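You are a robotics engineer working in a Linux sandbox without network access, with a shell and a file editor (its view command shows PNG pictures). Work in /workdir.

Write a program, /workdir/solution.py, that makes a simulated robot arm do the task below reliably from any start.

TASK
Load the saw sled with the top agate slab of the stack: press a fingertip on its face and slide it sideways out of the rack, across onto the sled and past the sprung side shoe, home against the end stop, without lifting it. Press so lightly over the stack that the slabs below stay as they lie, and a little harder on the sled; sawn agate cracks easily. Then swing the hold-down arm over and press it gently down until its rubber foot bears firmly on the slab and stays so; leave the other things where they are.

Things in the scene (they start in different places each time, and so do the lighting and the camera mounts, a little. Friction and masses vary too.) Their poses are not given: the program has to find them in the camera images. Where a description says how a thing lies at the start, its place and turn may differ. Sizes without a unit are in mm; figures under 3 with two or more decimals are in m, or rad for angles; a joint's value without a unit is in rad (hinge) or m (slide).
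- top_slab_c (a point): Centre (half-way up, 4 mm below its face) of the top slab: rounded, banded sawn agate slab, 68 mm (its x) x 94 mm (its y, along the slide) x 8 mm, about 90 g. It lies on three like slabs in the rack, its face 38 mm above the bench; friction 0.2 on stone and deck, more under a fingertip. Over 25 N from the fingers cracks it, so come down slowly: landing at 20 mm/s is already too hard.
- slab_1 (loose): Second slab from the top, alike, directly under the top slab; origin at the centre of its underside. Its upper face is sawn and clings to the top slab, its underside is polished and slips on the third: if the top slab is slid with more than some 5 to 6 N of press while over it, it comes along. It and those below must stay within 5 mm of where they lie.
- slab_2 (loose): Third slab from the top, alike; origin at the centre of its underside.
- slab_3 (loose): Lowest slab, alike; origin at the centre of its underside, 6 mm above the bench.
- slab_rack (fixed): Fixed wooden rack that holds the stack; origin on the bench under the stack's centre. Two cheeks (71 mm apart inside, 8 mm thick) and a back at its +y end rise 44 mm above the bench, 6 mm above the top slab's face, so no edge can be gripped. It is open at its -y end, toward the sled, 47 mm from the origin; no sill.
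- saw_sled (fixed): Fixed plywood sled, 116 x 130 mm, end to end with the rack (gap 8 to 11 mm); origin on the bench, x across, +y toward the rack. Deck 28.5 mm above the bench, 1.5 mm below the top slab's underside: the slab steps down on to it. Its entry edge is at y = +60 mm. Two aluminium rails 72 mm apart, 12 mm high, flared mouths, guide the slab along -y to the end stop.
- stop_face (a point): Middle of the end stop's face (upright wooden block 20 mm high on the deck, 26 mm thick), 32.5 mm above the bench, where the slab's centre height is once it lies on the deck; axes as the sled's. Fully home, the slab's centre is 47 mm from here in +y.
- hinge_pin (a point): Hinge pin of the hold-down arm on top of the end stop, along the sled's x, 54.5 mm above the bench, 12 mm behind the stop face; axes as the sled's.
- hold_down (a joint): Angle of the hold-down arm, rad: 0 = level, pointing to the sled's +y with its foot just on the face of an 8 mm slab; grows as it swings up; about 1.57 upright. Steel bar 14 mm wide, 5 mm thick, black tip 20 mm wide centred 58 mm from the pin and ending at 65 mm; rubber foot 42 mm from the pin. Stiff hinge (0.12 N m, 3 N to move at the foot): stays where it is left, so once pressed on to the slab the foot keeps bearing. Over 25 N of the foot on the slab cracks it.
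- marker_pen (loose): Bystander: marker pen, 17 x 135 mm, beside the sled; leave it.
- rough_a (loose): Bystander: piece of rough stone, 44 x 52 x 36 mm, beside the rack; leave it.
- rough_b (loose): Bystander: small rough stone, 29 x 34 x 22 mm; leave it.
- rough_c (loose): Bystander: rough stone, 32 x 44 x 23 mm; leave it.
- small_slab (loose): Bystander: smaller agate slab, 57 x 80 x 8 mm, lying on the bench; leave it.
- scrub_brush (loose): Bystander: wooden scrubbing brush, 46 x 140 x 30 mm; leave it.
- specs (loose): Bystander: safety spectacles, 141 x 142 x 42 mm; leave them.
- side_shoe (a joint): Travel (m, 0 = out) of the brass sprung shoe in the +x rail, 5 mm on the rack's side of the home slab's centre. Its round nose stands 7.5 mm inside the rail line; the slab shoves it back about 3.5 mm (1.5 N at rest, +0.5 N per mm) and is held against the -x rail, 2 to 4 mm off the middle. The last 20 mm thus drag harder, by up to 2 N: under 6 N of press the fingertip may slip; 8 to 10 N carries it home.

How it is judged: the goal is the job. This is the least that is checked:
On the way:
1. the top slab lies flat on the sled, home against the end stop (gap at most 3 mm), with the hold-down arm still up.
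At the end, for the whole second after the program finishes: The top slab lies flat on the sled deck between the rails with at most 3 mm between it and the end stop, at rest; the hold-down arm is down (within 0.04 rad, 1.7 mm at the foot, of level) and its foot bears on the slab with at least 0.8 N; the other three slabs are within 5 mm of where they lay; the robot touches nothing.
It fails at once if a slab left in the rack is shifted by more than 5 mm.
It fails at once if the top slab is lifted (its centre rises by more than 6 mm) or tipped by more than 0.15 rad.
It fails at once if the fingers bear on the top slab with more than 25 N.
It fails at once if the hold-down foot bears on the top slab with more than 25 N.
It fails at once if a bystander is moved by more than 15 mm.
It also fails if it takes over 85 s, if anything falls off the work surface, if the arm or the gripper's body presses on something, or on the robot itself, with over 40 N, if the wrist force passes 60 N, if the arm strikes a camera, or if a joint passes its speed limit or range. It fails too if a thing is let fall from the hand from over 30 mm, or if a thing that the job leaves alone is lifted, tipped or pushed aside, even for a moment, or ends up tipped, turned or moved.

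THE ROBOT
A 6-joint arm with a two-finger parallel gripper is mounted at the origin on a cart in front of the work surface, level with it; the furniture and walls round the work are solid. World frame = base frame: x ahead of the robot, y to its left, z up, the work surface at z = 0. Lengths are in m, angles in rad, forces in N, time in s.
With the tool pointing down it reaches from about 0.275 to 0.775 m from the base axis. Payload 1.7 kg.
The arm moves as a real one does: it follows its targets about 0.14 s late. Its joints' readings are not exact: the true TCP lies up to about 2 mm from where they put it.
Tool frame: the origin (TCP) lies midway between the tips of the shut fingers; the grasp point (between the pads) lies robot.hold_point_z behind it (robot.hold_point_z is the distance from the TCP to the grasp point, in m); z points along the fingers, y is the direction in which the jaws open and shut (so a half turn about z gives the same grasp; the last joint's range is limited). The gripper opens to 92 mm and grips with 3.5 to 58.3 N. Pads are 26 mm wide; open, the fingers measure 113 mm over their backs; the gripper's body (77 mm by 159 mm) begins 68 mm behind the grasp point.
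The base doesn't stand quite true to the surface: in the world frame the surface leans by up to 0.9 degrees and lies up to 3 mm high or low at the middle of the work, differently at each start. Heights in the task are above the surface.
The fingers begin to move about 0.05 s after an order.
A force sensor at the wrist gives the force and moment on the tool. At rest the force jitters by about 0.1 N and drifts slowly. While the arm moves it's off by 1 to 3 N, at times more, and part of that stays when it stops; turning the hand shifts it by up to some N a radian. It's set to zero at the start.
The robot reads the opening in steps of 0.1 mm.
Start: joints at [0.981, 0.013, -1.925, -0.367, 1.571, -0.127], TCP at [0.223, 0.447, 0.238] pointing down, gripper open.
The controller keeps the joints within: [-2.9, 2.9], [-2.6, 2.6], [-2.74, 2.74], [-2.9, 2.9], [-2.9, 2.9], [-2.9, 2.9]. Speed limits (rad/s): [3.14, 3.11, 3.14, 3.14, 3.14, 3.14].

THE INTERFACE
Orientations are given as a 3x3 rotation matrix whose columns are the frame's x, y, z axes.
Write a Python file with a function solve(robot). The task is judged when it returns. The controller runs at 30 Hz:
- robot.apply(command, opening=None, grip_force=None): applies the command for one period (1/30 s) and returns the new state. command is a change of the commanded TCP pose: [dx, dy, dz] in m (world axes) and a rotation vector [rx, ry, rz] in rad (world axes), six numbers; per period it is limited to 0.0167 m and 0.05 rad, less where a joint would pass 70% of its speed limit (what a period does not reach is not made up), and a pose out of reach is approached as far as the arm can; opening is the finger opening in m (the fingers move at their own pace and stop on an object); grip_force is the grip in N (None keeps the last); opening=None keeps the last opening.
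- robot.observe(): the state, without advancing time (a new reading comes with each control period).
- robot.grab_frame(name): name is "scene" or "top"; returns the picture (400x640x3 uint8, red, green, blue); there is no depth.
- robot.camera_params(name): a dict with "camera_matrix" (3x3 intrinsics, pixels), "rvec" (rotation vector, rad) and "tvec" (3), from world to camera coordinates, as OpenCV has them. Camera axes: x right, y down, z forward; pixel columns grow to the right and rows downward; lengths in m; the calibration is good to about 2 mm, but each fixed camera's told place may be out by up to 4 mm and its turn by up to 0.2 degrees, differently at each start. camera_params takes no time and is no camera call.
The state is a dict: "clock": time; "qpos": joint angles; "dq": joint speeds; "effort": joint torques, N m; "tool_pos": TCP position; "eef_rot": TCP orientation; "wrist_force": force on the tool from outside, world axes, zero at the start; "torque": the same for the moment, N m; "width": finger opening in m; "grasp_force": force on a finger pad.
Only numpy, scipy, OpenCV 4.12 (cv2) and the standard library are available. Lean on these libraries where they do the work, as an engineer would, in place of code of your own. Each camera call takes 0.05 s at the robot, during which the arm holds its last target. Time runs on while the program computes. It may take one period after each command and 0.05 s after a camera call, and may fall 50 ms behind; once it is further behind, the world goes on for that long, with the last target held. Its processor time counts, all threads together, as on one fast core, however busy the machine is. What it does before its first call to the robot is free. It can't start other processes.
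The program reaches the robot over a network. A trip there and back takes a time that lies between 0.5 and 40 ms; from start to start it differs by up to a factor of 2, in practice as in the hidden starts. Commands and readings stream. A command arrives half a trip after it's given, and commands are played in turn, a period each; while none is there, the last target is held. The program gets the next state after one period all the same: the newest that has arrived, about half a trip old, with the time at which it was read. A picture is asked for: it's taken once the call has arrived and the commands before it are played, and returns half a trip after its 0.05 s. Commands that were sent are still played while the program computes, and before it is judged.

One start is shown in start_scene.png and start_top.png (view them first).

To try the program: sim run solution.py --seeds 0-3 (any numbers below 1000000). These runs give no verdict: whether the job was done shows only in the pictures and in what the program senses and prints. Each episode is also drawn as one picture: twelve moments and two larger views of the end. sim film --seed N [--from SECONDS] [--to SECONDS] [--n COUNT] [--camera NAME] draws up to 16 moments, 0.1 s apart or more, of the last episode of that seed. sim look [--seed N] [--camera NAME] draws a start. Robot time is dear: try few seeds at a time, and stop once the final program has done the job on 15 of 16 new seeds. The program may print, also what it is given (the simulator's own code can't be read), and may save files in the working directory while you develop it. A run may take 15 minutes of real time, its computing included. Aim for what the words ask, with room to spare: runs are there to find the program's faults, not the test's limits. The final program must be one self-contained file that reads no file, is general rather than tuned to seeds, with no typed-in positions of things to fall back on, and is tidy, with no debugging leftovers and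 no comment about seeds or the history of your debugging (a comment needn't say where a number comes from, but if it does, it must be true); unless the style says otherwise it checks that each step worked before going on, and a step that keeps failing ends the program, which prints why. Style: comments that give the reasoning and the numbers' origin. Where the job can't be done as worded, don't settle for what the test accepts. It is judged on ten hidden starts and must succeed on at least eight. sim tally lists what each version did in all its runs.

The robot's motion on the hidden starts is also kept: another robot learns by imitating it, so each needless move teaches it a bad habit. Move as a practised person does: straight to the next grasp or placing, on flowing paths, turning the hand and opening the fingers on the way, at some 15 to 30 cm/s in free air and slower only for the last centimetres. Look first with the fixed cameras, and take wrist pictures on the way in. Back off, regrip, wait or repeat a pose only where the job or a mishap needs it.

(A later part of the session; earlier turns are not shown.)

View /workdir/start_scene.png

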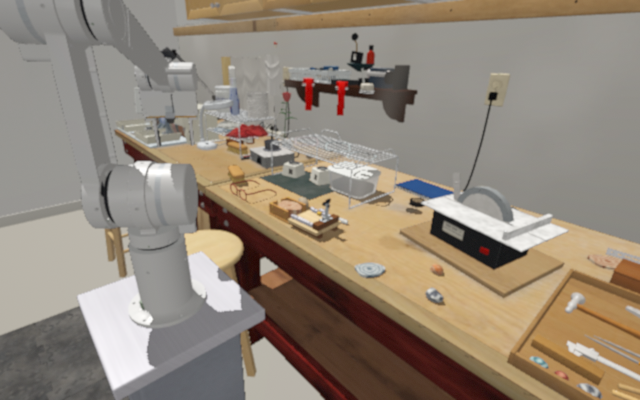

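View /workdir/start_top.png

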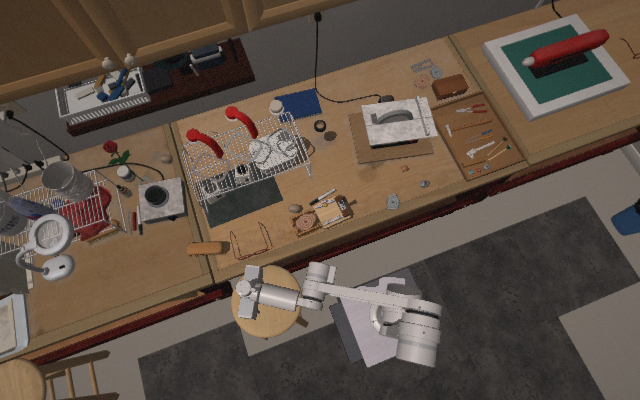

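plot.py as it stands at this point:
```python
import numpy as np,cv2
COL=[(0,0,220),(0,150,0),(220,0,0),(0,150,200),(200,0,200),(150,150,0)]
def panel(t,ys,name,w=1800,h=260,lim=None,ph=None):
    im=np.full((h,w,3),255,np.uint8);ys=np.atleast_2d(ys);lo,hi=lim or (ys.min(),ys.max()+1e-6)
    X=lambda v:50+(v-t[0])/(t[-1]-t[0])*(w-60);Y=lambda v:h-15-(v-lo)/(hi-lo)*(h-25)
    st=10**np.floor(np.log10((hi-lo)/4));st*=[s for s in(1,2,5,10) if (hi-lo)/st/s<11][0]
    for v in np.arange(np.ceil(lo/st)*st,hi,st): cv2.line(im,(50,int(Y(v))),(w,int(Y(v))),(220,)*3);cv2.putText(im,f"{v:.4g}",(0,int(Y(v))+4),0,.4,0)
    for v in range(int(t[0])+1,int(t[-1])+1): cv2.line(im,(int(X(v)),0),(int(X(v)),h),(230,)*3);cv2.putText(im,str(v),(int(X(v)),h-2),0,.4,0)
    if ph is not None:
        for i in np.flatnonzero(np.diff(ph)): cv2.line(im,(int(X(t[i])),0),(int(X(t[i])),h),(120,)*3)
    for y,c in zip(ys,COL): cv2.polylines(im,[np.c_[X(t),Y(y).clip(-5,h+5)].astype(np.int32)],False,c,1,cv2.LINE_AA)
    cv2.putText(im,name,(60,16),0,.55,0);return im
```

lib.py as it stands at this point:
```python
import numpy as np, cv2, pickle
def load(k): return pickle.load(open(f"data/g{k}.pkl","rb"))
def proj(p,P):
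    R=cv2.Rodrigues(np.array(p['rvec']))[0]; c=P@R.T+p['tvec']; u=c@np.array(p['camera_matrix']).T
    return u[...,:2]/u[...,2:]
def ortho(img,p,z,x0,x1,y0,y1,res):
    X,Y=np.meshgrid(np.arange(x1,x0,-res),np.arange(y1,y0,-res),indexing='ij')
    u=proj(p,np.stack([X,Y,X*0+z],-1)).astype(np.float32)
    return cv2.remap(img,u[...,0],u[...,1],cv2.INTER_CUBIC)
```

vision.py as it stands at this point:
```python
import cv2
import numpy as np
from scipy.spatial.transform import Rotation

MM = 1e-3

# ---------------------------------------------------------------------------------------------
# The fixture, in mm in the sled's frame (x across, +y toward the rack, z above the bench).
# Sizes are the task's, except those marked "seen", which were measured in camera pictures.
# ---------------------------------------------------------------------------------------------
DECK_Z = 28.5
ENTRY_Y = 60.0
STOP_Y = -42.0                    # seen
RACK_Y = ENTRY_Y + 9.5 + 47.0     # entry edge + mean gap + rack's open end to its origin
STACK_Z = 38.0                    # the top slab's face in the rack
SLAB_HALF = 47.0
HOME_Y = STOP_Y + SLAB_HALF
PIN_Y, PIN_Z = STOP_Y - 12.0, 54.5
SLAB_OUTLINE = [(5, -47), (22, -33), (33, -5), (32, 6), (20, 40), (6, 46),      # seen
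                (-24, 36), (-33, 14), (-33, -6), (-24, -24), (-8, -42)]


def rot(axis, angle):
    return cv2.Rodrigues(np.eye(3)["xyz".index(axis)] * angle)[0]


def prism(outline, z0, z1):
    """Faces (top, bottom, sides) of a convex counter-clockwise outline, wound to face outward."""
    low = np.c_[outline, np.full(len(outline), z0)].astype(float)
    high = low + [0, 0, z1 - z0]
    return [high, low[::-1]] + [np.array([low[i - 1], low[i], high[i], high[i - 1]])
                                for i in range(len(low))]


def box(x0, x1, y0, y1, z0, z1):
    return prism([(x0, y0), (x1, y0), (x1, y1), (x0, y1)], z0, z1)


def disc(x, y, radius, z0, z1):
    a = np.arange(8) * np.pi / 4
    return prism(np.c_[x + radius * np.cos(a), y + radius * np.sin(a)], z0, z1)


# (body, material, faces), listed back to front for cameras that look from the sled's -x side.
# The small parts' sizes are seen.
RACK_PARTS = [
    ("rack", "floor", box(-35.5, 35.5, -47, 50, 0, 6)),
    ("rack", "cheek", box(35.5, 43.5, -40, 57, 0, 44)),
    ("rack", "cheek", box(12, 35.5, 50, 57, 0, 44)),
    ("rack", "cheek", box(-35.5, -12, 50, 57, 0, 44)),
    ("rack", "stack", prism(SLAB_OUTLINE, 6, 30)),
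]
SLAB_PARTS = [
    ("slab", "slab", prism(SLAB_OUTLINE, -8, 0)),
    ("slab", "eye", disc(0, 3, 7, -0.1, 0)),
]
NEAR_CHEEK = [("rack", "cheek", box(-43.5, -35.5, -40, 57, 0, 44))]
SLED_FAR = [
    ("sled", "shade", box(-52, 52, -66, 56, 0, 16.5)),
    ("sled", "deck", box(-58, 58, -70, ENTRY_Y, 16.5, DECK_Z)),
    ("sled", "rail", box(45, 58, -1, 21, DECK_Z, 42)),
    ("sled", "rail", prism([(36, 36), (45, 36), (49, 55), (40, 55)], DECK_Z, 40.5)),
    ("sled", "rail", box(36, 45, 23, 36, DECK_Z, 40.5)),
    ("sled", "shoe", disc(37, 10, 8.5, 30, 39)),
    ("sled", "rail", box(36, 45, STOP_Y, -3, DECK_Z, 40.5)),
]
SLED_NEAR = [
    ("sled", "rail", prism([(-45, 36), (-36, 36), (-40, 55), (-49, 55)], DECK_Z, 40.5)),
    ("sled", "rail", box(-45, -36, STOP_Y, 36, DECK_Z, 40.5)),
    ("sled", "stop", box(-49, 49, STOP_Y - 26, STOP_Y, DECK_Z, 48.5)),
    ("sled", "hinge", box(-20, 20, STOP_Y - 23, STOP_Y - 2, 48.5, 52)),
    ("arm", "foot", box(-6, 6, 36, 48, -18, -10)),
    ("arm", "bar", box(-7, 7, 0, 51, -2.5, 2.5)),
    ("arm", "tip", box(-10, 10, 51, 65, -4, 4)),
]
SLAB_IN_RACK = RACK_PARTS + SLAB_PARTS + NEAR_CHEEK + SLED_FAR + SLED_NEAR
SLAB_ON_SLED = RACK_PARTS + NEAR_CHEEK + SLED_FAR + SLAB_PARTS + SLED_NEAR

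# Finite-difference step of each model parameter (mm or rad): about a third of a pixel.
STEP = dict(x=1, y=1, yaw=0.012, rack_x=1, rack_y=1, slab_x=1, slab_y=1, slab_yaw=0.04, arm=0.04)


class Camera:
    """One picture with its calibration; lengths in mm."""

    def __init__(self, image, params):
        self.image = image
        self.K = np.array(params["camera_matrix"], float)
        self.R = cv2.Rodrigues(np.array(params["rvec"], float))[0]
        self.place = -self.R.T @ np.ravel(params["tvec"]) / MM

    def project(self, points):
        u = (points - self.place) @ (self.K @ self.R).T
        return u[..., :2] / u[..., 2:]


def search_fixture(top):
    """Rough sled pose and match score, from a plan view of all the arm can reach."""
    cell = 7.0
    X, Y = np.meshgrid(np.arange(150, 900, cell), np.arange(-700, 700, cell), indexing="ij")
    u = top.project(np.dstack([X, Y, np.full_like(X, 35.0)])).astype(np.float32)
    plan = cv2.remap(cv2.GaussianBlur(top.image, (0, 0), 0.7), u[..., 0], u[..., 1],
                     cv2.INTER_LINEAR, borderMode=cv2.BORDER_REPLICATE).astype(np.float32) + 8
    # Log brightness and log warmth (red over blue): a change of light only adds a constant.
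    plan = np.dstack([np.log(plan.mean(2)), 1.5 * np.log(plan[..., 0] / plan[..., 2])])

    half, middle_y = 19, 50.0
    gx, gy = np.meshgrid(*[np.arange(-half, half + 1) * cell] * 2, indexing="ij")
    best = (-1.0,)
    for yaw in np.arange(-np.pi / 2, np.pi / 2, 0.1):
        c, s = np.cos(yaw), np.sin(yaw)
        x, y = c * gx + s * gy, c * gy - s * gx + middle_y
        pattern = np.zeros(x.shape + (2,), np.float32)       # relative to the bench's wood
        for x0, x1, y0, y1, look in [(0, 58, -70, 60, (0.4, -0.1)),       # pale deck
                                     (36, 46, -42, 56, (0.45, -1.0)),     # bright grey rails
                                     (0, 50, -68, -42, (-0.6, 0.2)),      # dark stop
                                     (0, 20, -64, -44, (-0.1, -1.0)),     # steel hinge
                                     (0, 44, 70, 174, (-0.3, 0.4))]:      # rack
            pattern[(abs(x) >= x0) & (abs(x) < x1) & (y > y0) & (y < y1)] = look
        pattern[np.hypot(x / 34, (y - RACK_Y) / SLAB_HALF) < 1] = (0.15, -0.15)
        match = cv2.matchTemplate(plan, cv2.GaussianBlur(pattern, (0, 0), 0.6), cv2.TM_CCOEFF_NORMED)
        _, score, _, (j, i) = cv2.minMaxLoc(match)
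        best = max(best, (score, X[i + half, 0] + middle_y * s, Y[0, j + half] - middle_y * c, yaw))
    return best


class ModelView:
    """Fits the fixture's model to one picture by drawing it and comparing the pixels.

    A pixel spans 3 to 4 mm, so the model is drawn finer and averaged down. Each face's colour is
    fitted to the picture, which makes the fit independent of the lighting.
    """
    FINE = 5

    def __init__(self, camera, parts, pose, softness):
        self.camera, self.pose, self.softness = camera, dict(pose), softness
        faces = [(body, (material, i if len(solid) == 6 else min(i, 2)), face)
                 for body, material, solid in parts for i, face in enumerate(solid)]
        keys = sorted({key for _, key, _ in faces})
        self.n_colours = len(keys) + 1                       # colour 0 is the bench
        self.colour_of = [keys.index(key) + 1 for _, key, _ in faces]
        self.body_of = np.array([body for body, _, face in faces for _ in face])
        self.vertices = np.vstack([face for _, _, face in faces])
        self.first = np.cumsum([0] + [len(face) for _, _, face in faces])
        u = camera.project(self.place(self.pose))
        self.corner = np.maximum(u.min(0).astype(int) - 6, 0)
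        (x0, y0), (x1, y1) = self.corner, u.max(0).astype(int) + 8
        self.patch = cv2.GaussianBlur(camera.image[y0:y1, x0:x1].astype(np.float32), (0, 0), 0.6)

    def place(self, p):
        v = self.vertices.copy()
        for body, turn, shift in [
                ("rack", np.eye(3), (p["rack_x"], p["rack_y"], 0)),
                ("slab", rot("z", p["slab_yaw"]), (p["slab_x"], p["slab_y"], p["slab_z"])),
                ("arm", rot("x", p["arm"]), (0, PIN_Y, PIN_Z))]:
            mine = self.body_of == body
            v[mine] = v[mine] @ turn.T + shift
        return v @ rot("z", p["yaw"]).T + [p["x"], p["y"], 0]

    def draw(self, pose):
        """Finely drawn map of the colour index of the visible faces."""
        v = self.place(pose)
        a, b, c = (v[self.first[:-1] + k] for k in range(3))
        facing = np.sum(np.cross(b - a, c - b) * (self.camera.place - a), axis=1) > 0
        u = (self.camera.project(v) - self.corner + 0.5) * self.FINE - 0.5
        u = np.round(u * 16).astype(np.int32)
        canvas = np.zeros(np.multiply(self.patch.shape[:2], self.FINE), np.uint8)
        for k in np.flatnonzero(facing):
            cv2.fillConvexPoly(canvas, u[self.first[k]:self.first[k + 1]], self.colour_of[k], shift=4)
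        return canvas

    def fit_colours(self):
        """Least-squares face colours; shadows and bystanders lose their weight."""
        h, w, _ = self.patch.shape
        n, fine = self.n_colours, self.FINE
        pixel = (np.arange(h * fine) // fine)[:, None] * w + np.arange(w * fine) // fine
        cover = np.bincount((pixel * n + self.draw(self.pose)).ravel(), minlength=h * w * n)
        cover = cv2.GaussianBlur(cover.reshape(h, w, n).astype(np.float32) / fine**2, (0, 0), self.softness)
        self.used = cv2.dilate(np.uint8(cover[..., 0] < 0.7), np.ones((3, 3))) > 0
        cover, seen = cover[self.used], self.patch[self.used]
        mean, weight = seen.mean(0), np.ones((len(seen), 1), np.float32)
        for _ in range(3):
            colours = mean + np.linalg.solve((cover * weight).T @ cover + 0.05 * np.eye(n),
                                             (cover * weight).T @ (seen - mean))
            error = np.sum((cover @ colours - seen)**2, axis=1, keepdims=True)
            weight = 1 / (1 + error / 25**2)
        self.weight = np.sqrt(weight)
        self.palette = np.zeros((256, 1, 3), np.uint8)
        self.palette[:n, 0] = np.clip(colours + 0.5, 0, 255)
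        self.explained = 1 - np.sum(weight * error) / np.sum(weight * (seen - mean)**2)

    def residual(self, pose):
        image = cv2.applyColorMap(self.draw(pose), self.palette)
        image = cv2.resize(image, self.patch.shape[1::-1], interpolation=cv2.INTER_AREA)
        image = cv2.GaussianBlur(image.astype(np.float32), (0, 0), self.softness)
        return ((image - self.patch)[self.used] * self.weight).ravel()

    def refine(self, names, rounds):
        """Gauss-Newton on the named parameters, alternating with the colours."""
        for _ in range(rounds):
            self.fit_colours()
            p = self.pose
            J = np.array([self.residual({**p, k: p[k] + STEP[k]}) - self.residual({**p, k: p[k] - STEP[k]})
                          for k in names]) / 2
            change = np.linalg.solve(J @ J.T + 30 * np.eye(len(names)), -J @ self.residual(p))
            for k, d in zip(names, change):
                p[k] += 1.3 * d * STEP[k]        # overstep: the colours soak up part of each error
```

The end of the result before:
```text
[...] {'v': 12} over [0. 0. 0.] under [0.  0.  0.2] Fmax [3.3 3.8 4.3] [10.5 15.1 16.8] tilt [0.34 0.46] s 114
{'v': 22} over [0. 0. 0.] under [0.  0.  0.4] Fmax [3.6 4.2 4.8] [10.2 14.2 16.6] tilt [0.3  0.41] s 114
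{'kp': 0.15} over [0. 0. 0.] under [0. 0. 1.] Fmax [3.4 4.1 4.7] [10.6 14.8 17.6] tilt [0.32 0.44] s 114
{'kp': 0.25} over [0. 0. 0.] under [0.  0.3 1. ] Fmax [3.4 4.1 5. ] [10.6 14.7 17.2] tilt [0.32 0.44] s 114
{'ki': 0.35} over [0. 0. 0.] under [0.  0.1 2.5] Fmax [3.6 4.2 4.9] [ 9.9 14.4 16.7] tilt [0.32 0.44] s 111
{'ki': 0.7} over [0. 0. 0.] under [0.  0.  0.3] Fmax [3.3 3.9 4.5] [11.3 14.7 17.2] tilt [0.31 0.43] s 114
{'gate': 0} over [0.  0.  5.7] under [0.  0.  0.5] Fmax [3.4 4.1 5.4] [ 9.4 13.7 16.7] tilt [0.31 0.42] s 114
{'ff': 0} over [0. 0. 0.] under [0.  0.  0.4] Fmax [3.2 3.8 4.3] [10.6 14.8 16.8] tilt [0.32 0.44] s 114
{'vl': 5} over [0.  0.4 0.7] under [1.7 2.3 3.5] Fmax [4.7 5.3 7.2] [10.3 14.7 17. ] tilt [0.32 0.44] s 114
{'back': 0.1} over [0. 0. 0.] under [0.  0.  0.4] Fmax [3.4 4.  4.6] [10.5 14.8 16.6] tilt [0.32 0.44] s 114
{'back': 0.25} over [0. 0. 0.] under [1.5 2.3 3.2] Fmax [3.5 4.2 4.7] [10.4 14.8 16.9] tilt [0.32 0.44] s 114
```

```bash
cd /workdir; cat > motion.py <<'E'


class Failure(Exception):
    pass


class Fixture:
    """Where the sled, the rack, the slab and the hold-down are, from both cameras."""

    def __init__(self, robot):
        top, side = (Camera(robot.grab_frame(n), robot.camera_params(n)) for n in ("top", "scene"))
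        score, x, y, yaw = search_fixture(top)
        pose = dict(x=x, y=y, yaw=yaw, rack_x=0, rack_y=RACK_Y, slab_x=0, slab_y=RACK_Y,
                    slab_z=STACK_Z, slab_yaw=0, arm=1.8)
        above = ModelView(top, SLAB_IN_RACK, pose, softness=0.7)
        above.refine(["x", "y", "yaw"], 5)
        above.refine(list(STEP), 4)
        beside = ModelView(side, SLAB_IN_RACK, above.pose, softness=1.0)
        beside.refine(["x", "y"], 5)
        beside.refine(["x", "y", "yaw", "arm", "rack_y", "slab_y"], 3)
        normal, rhs = np.diag([0, 0, 1 / 2.0**2]), np.zeros(3)
        for view, sigma in ((above, 3.0), (beside, 2.2)):
            point = np.array([view.pose["x"], view.pose["y"], 0])
            ray = point + [0, 0, STACK_Z] - view.camera.place
            weight = (np.eye(3) - np.outer(ray, ray) / (ray @ ray)) / sigma**2
            normal, rhs = normal + weight, rhs + weight @ point
        self.origin = np.linalg.solve(normal, rhs)
        self.axes = rot("z", (above.pose["yaw"] + beside.pose["yaw"]) / 2)
        self.slab_y = above.pose["slab_y"]
        self.arm = (above.pose["arm"] + beside.pose["arm"]) / 2
        self.side_pose = beside.pose


DT = 1 / 30


def hand_turn(roll=0.0, pitch=0.0):
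    return rot("y", -roll) @ rot("x", pitch) @ np.array([[0, 1, 0], [1, 0, 0], [0, 0, -1.0]])


class Hand:
    def __init__(self, robot, fixture):
        self.robot, self.origin, self.axes = robot, fixture.origin, fixture.axes
        state = robot.observe()
        self.read(state)
        self.target = self.place.copy()
        self.turn = self.axes.T @ state["eef_rot"]

    def read(self, state):
        self.place = self.axes.T @ (state["tool_pos"] / MM - self.origin)
        self.force = self.axes.T @ state["wrist_force"]

    def step(self, target, turn=None):
        turn = self.turn if turn is None else turn
        shift = self.axes @ (target - self.target) * MM
        spin = self.axes @ Rotation.from_matrix(turn @ self.turn.T).as_rotvec()
        self.target, self.turn = np.array(target, float), turn
        self.read(self.robot.apply(np.r_[shift, spin], opening=0.0, grip_force=30))

    def follow(self, path, speed, turn=None):
        length = np.r_[0, np.cumsum(np.linalg.norm(np.diff(path, axis=0), axis=1))]
        first = self.turn
        spin = Rotation.from_matrix((first if turn is None else turn) @ first.T).as_rotvec()
        n = int(max(np.pi / 2 * length[-1] / speed, 0.5) / DT)
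        for s in (1 - np.cos(np.pi * np.arange(1, n + 1) / n)) / 2:
            self.step([np.interp(s * length[-1], length, c) for c in path.T],
                      Rotation.from_rotvec(s * spin).as_matrix() @ first)

    def glide(self, points, speed, turn=None):
        curve = BPoly(np.vstack([self.target, *points])[:, None], [0, 1])
        self.follow(curve(np.linspace(0, 1, 100)), speed, turn)


ROLL, PITCH = 0.15, 0.08


def slide(hand, fx):
    start = np.array([4, fx.slab_y - 3, STACK_Z + 10.5])
    hand.glide([start + [0, 0, 130], start + [0, 0, 40], start], 300, hand_turn(ROLL, PITCH))
    roll, seen = ROLL, []
    while True:
        roll += 0.012 * DT
        hand.step(hand.target - [0, 0, 3.5 * DT], hand_turn(roll, PITCH))
        seen.append(hand.force)
        if len(seen) > 14:
            zero = np.mean(seen[-24:-4], axis=0)
            if hand.force[2] - zero[2] > 1.2:
                break
        if hand.target[2] < STACK_Z - 10:
            raise Failure("no slab")
    level = hand.target[2] + 0.14 * 3.5
    force, speed, travel, want = hand.force - zero, 0, 0, fx.slab_y - HOME_Y
    x = start[0]
    level -= 0.2 * (force[2] - 2.5)
    for _ in range(600):
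        force += 0.6 * (hand.force - zero - force)
        press = np.interp(travel, [80, 94], [2.5, 9])
        error = np.clip(force[2] - press, -3.5, 6)
        level += 0.5 * error * DT
        x += 1.5 * (force[0] - np.clip(force[0], -0.5, 0.5)) * DT
        cruise = np.interp(travel, [70, 90], [20, 11])
        gate = np.interp(force[2] / press, [0.25, 0.6, 1.4, 1.9], [0, 1, 1, 0])
        speed = min(speed + 35 * DT, cruise * gate)
        travel += speed * DT
        radial = hand.target[:2] + (hand.axes.T @ hand.origin)[:2]
        roll += (0.012 + 0.002 * speed * abs(radial[1]) / np.linalg.norm(radial)) * DT
        hand.step([x, start[1] - travel, level + 0.2 * error], hand_turn(roll, PITCH))
        if travel > want + 9:
            break
    return hand.place[2] - 2 - (DECK_Z + 8)


def clamp(hand, fx, dz):
    edge, r = 12, 55
    behind = np.array([0, PIN_Y + 65 * np.cos(fx.arm) - 4 - edge - 11, PIN_Z + r + dz])
    h = hand.target
    hand.glide([[h[0], h[1], 150], [0, h[1] - 10, 165], [0, behind[1] - 8, 175], behind], 220, hand_turn())
    hand.robot.grab_frame("scene")
    hand.robot.grab_frame("top")
    arc = [rot("x", a) @ [0, r, 4] + [0, PIN_Y - edge, PIN_Z + dz] for a in np.linspace(np.pi / 2, 0.12, 30)]
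    zero = hand.force
    hand.follow(np.vstack([hand.target, arc]), 100)
    while hand.force[2] - zero[2] < 6.5 and hand.target[2] > PIN_Z + dz - 5:
        hand.step(hand.target - [0, 0, 5 * DT])
    for _ in range(10):
        hand.step(hand.target)
    hand.glide([hand.target + [0, 0, 60]], 150)
    hand.robot.grab_frame("scene")


def solve(robot):
    fx = Fixture(robot)
    hand = Hand(robot, fx)
    dz = slide(hand, fx)
    clamp(hand, fx, dz)
E
cat > devtail.py <<'E'


import pickle as _pk
_solve=solve
_F=Fixture.__init__
_fx=[]
def _fi(s,*a):
    _F(s,*a);_fx.append(s)
Fixture.__init__=_fi
class _Spy:
    def __init__(s,r): s.r=r;s.log=[];s.pics=[];s.c=r.observe()['tool_pos'].copy();s.hold_point_z=r.hold_point_z
    def observe(s): return s.r.observe()
    def camera_params(s,n): return s.r.camera_params(n)
    def grab_frame(s,n):
        im=s.r.grab_frame(n);s.pics.append((n,im,s.r.camera_params(n),len(s.log)));return im
    def apply(s,c,**k):
        st=s.r.apply(c,**k);s.c=s.c+c[:3];s.log.append((s.c,st));return st
def solve(robot):
    spy=_Spy(robot)
    try: _solve(spy)
    finally:
        f=_fx[-1];R=f.axes;o=f.origin
        L=np.array([np.r_[st['clock'],0,R.T@(c/MM-o),R.T@(st['tool_pos']/MM-o),R.T@st['wrist_force'],R.T@st['torque'],st['qpos'],st['dq'],st['effort'],(R.T@st['eef_rot'])[:,2]] for c,st in spy.log])
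        name=f"r{o[0]:.0f}_{o[1]:.0f}";print(name,o.round(1),'yaw',round(np.arctan2(R[1,0],R[0,0]),3),'slab_y',round(f.slab_y,1),'arm',round(f.arm,2))
        _pk.dump((L,spy.pics,{k:v for k,v in vars(f).items() if k!='robot'}),open(f'logs/{name}.pkl','wb'))
E
sed -i 's/^from scipy.spatial.transform/from scipy.interpolate import BPoly\nfrom scipy.spatial.transform/' vision.py
cat > pl.py <<'E'
from plot import *
import pickle,sys
out=[]
for n in sys.argv[1:]:
    L,pics,fx=pickle.load(open(f'logs/{n}.pkl','rb'));t=L[:,0]
    out+=[panel(t,L[:,8:11].T,n+' F',h=380,lim=(-4,14))]
    if len(sys.argv)<4:
        z=np.median(L[L[:,7]<50,7]);out+=[panel(t,L[:,[4,7]].T,'z',lim=(z-5,z+5),h=200),panel(t,L[:,[2,5]].T,'x',lim=(-6,10),h=150),panel(t,L[:,[6,7]].T,'y z',lim=(-100,140),h=200),panel(t,L[:,11:14].T,'M',h=200)]
cv2.imwrite('z.png',np.vstack(out))
E
cat vision.py motion.py devtail.py > dev.py; sim run dev.py --seeds 0
```

```text
seed 0: ran (21.17 s, 0.45 s of it while the program computed)
  peaks (forces smoothed over 0.04 s; joint_speed as a share of its limit): {'wrist_N': 19.96, 'joint_speed': 0.52}
  printed:
    r480_-61 [ 4.801e+02 -6.110e+01  4.000e-01] yaw -0.292 slab_y 113.9 arm 1.8
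seed 0 drawn, picture: /workdir/pics/film_14_0.png
1 run
```

```bash
cd /workdir; python3 pl.py r480_-61; cat > pv.py <<'E'
import pickle,sys,cv2,numpy as np
from vision import *
rows=[]
for n in sys.argv[1:]:
    L,pics,fx=pickle.load(open(f'logs/{n}.pkl','rb'));r=[]
    for nm,im,p,k in pics[1:]:
        u=Camera(im,p).project(fx['origin']+fx['axes']@[0,25,60]).astype(int);r.append(cv2.resize(im[u[1]-40:u[1]+36,u[0]-42:u[0]+42],None,fx=6,fy=6,interpolation=cv2.INTER_CUBIC))
    r=(r+[r[0]*0]*4)[:4];rows.append(np.hstack(r))
cv2.imwrite('y.png',np.vstack(rows)[...,::-1])
E
python3 pv.py r480_-61
```

View /workdir/z.png

View /workdir/y.png

View /workdir/pics/film_14_0.png

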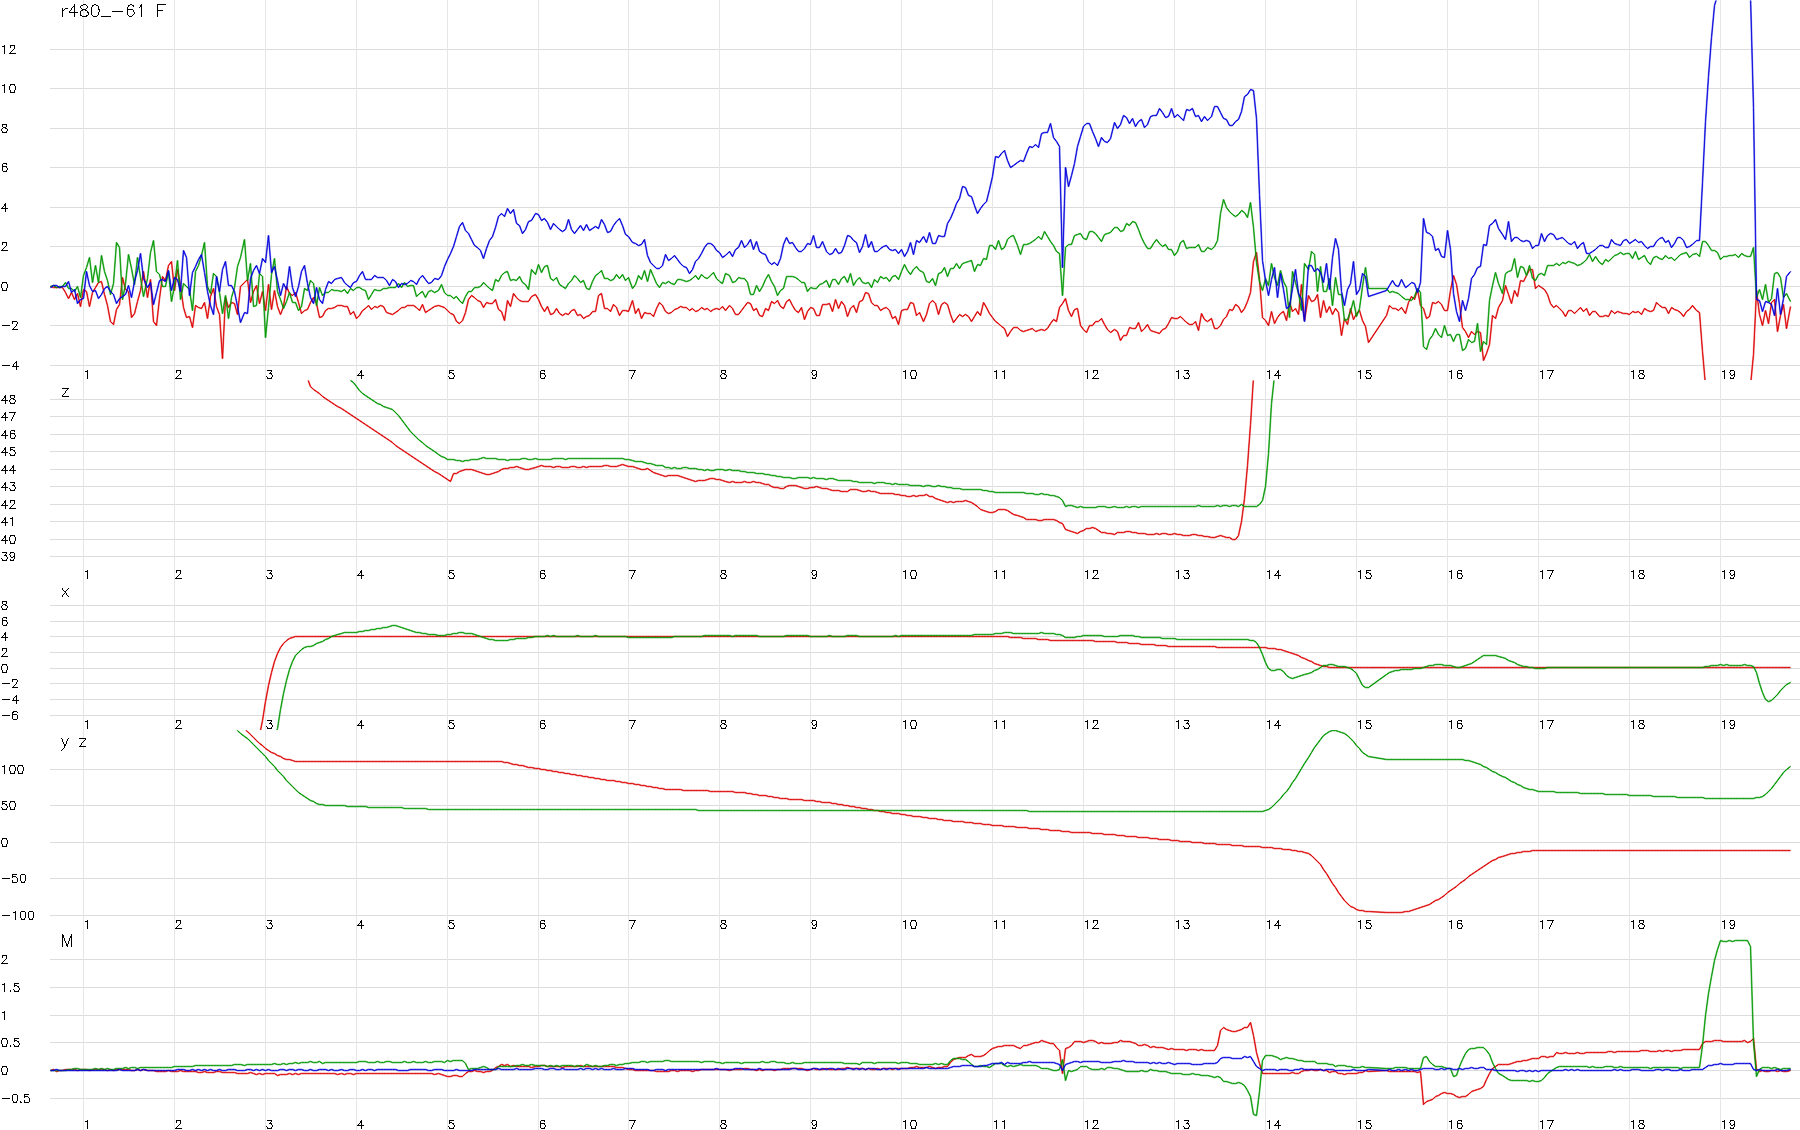

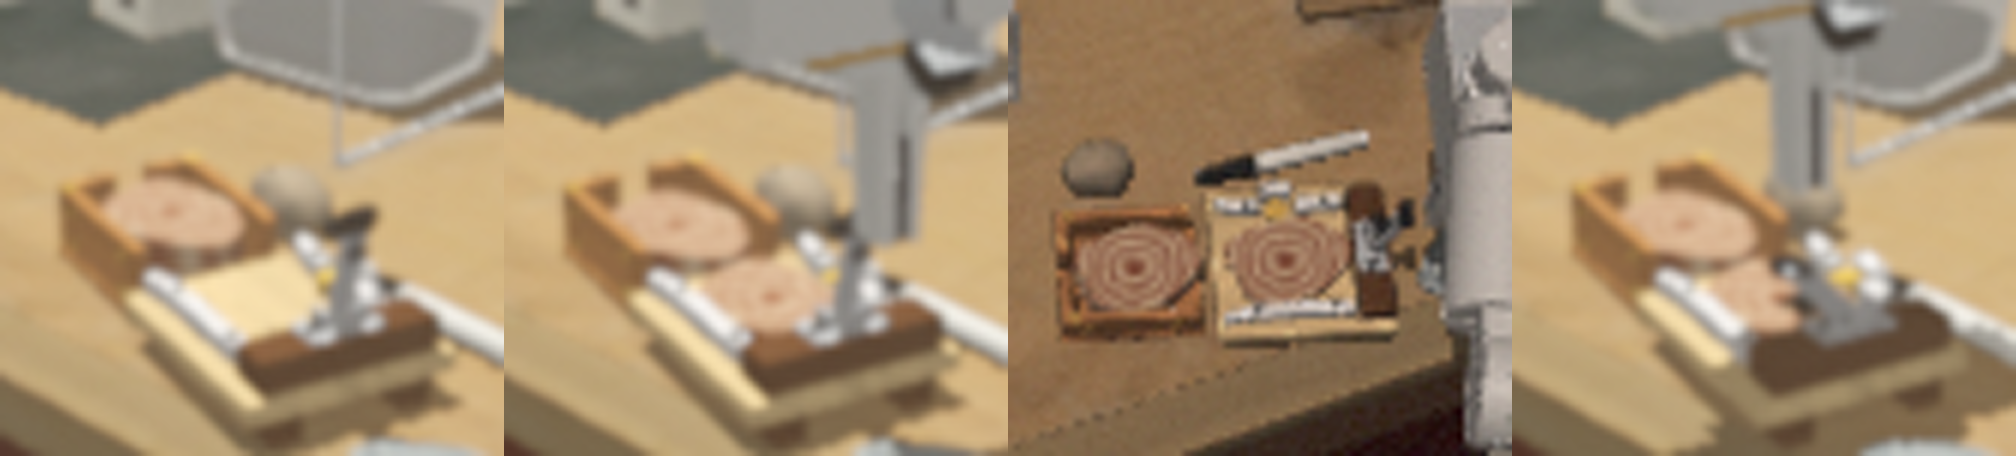

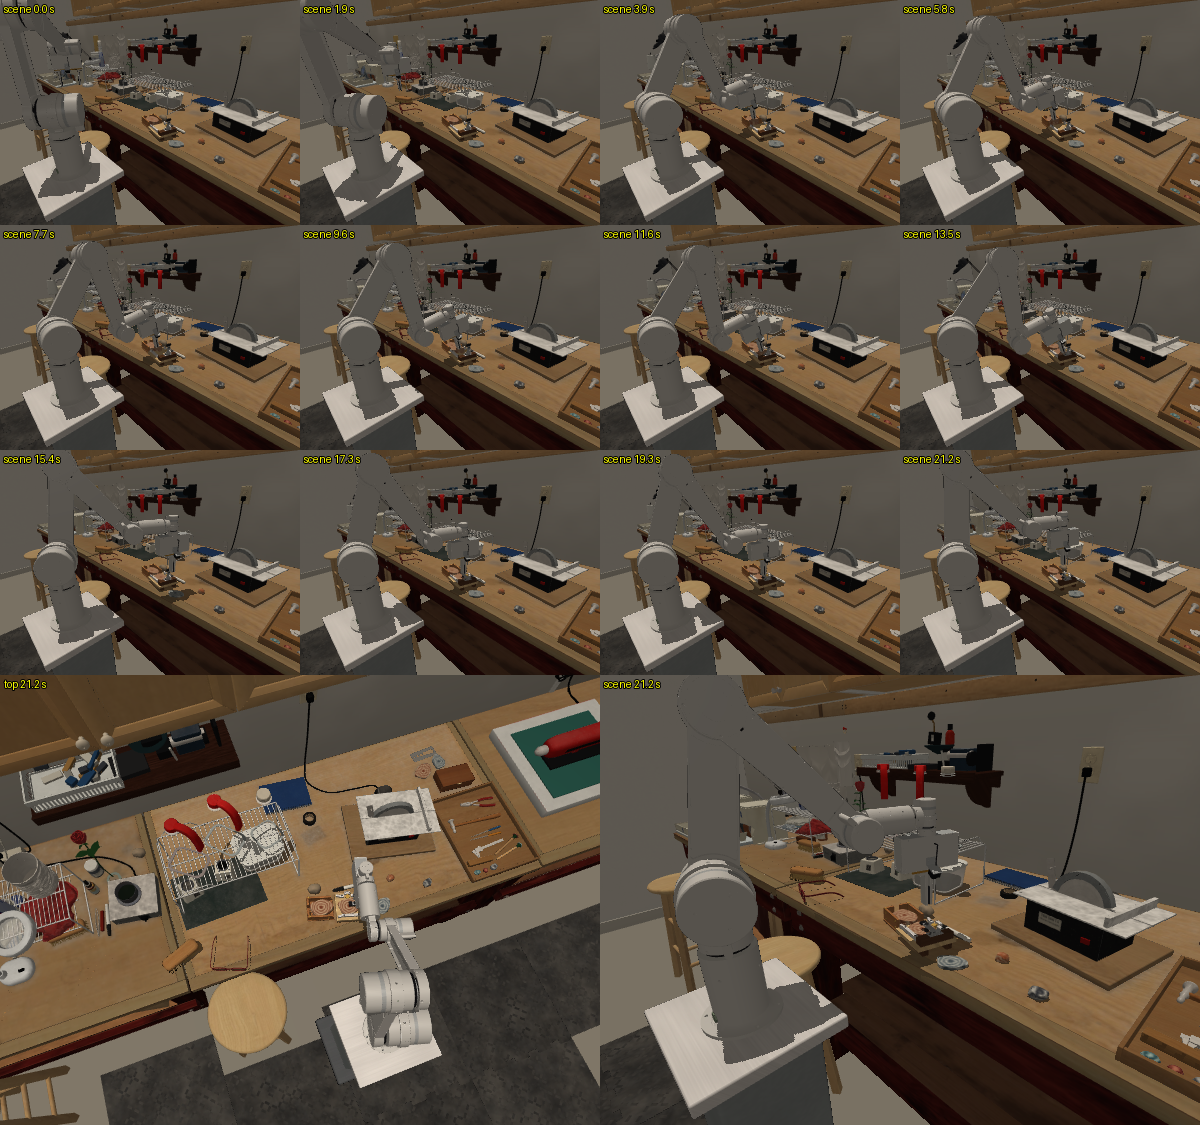

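```bash
cd /workdir; cat > outl.py <<'E'
import vision as V
from vision import *
from lib import load
import pickle
cv2.setNumThreads(0);np.set_printoptions(precision=1,suppress=True,linewidth=200)
O=np.array(SLAB_OUTLINE,float)@rot('z',.07)[:2,:2].T+[1.5,0];eye=np.array([1.3,3.])
def parts(O,eye):
    return RACK_PARTS[:-1]+[("slab","stack",prism(O,-32,-8)),("slab","slab",prism(O,-8,0)),("slab","eye",disc(*eye,7,-.1,0))]+NEAR_CHEEK+SLED_FAR+SLED_NEAR
vs=[]
for k in range(12):
    d=load(k);top=Camera(d['top'],d['top_p']);sc=Camera(d['scene'],d['scene_p']);s,x,y,yaw=search_fixture(top)
    p=dict(x=x,y=y,yaw=yaw,rack_x=0,rack_y=RACK_Y,slab_x=0,slab_y=RACK_Y,slab_z=38,slab_yaw=0,arm=1.8)
    a=ModelView(top,parts(O,eye),p,.7);a.refine(['x','y','yaw'],5);a.refine(list(STEP),4);vs.append(a)
vert=lambda O,e:np.vstack([f for _,_,s in parts(O,e) for f in s])
for it in range(8):
    N=np.roll(O,-1,0)-np.roll(O,1,0);N=np.c_[N[:,1],-N[:,0]];N/=np.linalg.norm(N,axis=1)[:,None]
    D=[(np.eye(len(O))[i][:,None]*N,0) for i in range(len(O))]+[(0,np.eye(2)[i]) for i in(0,1)]
    H=0;g=0
    for v in vs:
        v.vertices=vert(O,eye);v.refine(['slab_x','slab_y','slab_yaw','rack_x','rack_y'],1);r=v.residual(v.pose);J=[]
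        for a,b in D:
            v.vertices=vert(O+a,eye+b);r1=v.residual(v.pose);v.vertices=vert(O-a,eye-b);J.append((r1-v.residual(v.pose))/2)
        J=np.array(J);H=H+J@J.T;g=g+J@r
    x=-np.linalg.solve(H+200*np.eye(len(D)),g);O=O+x[:-2,None]*N;eye=eye+x[-2:]
print(O.T,eye,O.min(0),O.max(0))
print(np.array([[v.pose[k] for k in('rack_x','rack_y','slab_x','slab_y')]+[v.pose['slab_yaw']*100] for v in vs]).T)
L,pics,fx=pickle.load(open('logs/r480_-61.pkl','rb'))
for i in np.flatnonzero((L[:,0]>18.6)&(L[:,0]<19.5))[::2]: print(L[i,[0,4,7,8,9,10]],L[i,11:14]*100,L[i,20:24]*1e3)
E
OMP_NUM_THREADS=1 python3 outl.py
```

```text
[[  9.6  26.8  34.9  32.5  19.6   4.2 -24.5 -34.9 -31.7 -20.   -3.7]
 [-46.  -32.   -2.7   8.   42.   46.6  33.8  12.   -8.5 -25.  -42.7]] [0.4 2.9] [-34.9 -46. ] [34.9 46.6]
[[  1.6  -0.5   0.9  -1.    0.9  -0.5  -1.1   2.7  -0.4  -0.1   1.7   1.2]
 [115.9 117.9 117.3 114.2 118.3 117.5 117.9 116.5 118.1 116.4 119.  117.7]
 [  1.    1.1   0.2  -1.2   0.8   0.4  -0.    3.1   0.2   1.    1.1   2. ]
 [114.3 114.1 118.  117.5 115.1 118.8 114.5 113.6 114.9 115.6 118.8 114.9]
 [ -1.9  -2.1  -5.7   1.7  -3.6  -2.3  -1.8  -3.5  -2.6  -3.1  -5.5  -0.1]]
[18.6 60.  61.3 -1.3  1.7  2. ] [36.8  4.8  0.1] [ -0.4  15.3  -1.5 -18.3]
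[18.7 59.7 60.9 -1.   1.6  2.1] [37.3  5.3  0.8] [ -1.6  14.9  -0.1 -16.7]
[18.8 59.3 60.7 -1.3  1.5  2.3] [38.   5.3  2.4] [  3.8  19.4   2.4 -16.7]
[18.8 59.  60.5 -6.1  2.3  8.3] [52.5 99.7  4.6] [ -0.3  11.4  -1.2 -21.6]
[18.9 59.  60.4 -9.3  1.8 12.6] [ 51.9 170.    8.5] [ -2.9  12.8  -5.1 -21.9]
[ 19.   59.   60.4 -11.8   1.7  15.6] [ 53.4 217.8  11. ] [  1.8   7.1  -4.8 -12.9]
[ 19.   59.   60.4 -12.3   1.5  16.3] [ 51.5 232.7  11. ] [ 2.8  0.4 -0.4 -1.7]
[ 19.1  59.   60.3 -12.3   1.5  16.4] [ 52.3 234.1  11.4] [2.4 2.2 1.9 0.3]
[ 19.2  59.   60.3 -12.3   1.6  16.4] [ 52.  234.1  11.7] [ 0.8  0.4 -3.2  0.8]
[ 19.2  60.8  60.3 -12.5   1.7  16.6] [ 52.6 235.5  11.8] [-0.4  1.6  0.7 -2.7]
[ 19.3  66.   60.3 -12.5   1.5  16.5] [ 51.  235.4  12. ] [ 1.5 -2.   0.4  2.4]
[19.4 74.  60.4 -3.5  2.   9.1] [56.9 52.9  2.3] [ -4.6 -51.2   1.5 110.1]
[19.4 83.8 61.1 -1.4 -0.2 -0.7] [-2.6  1.9  1.2] [  -0.5 -204.7   -2.5  362.3]
```

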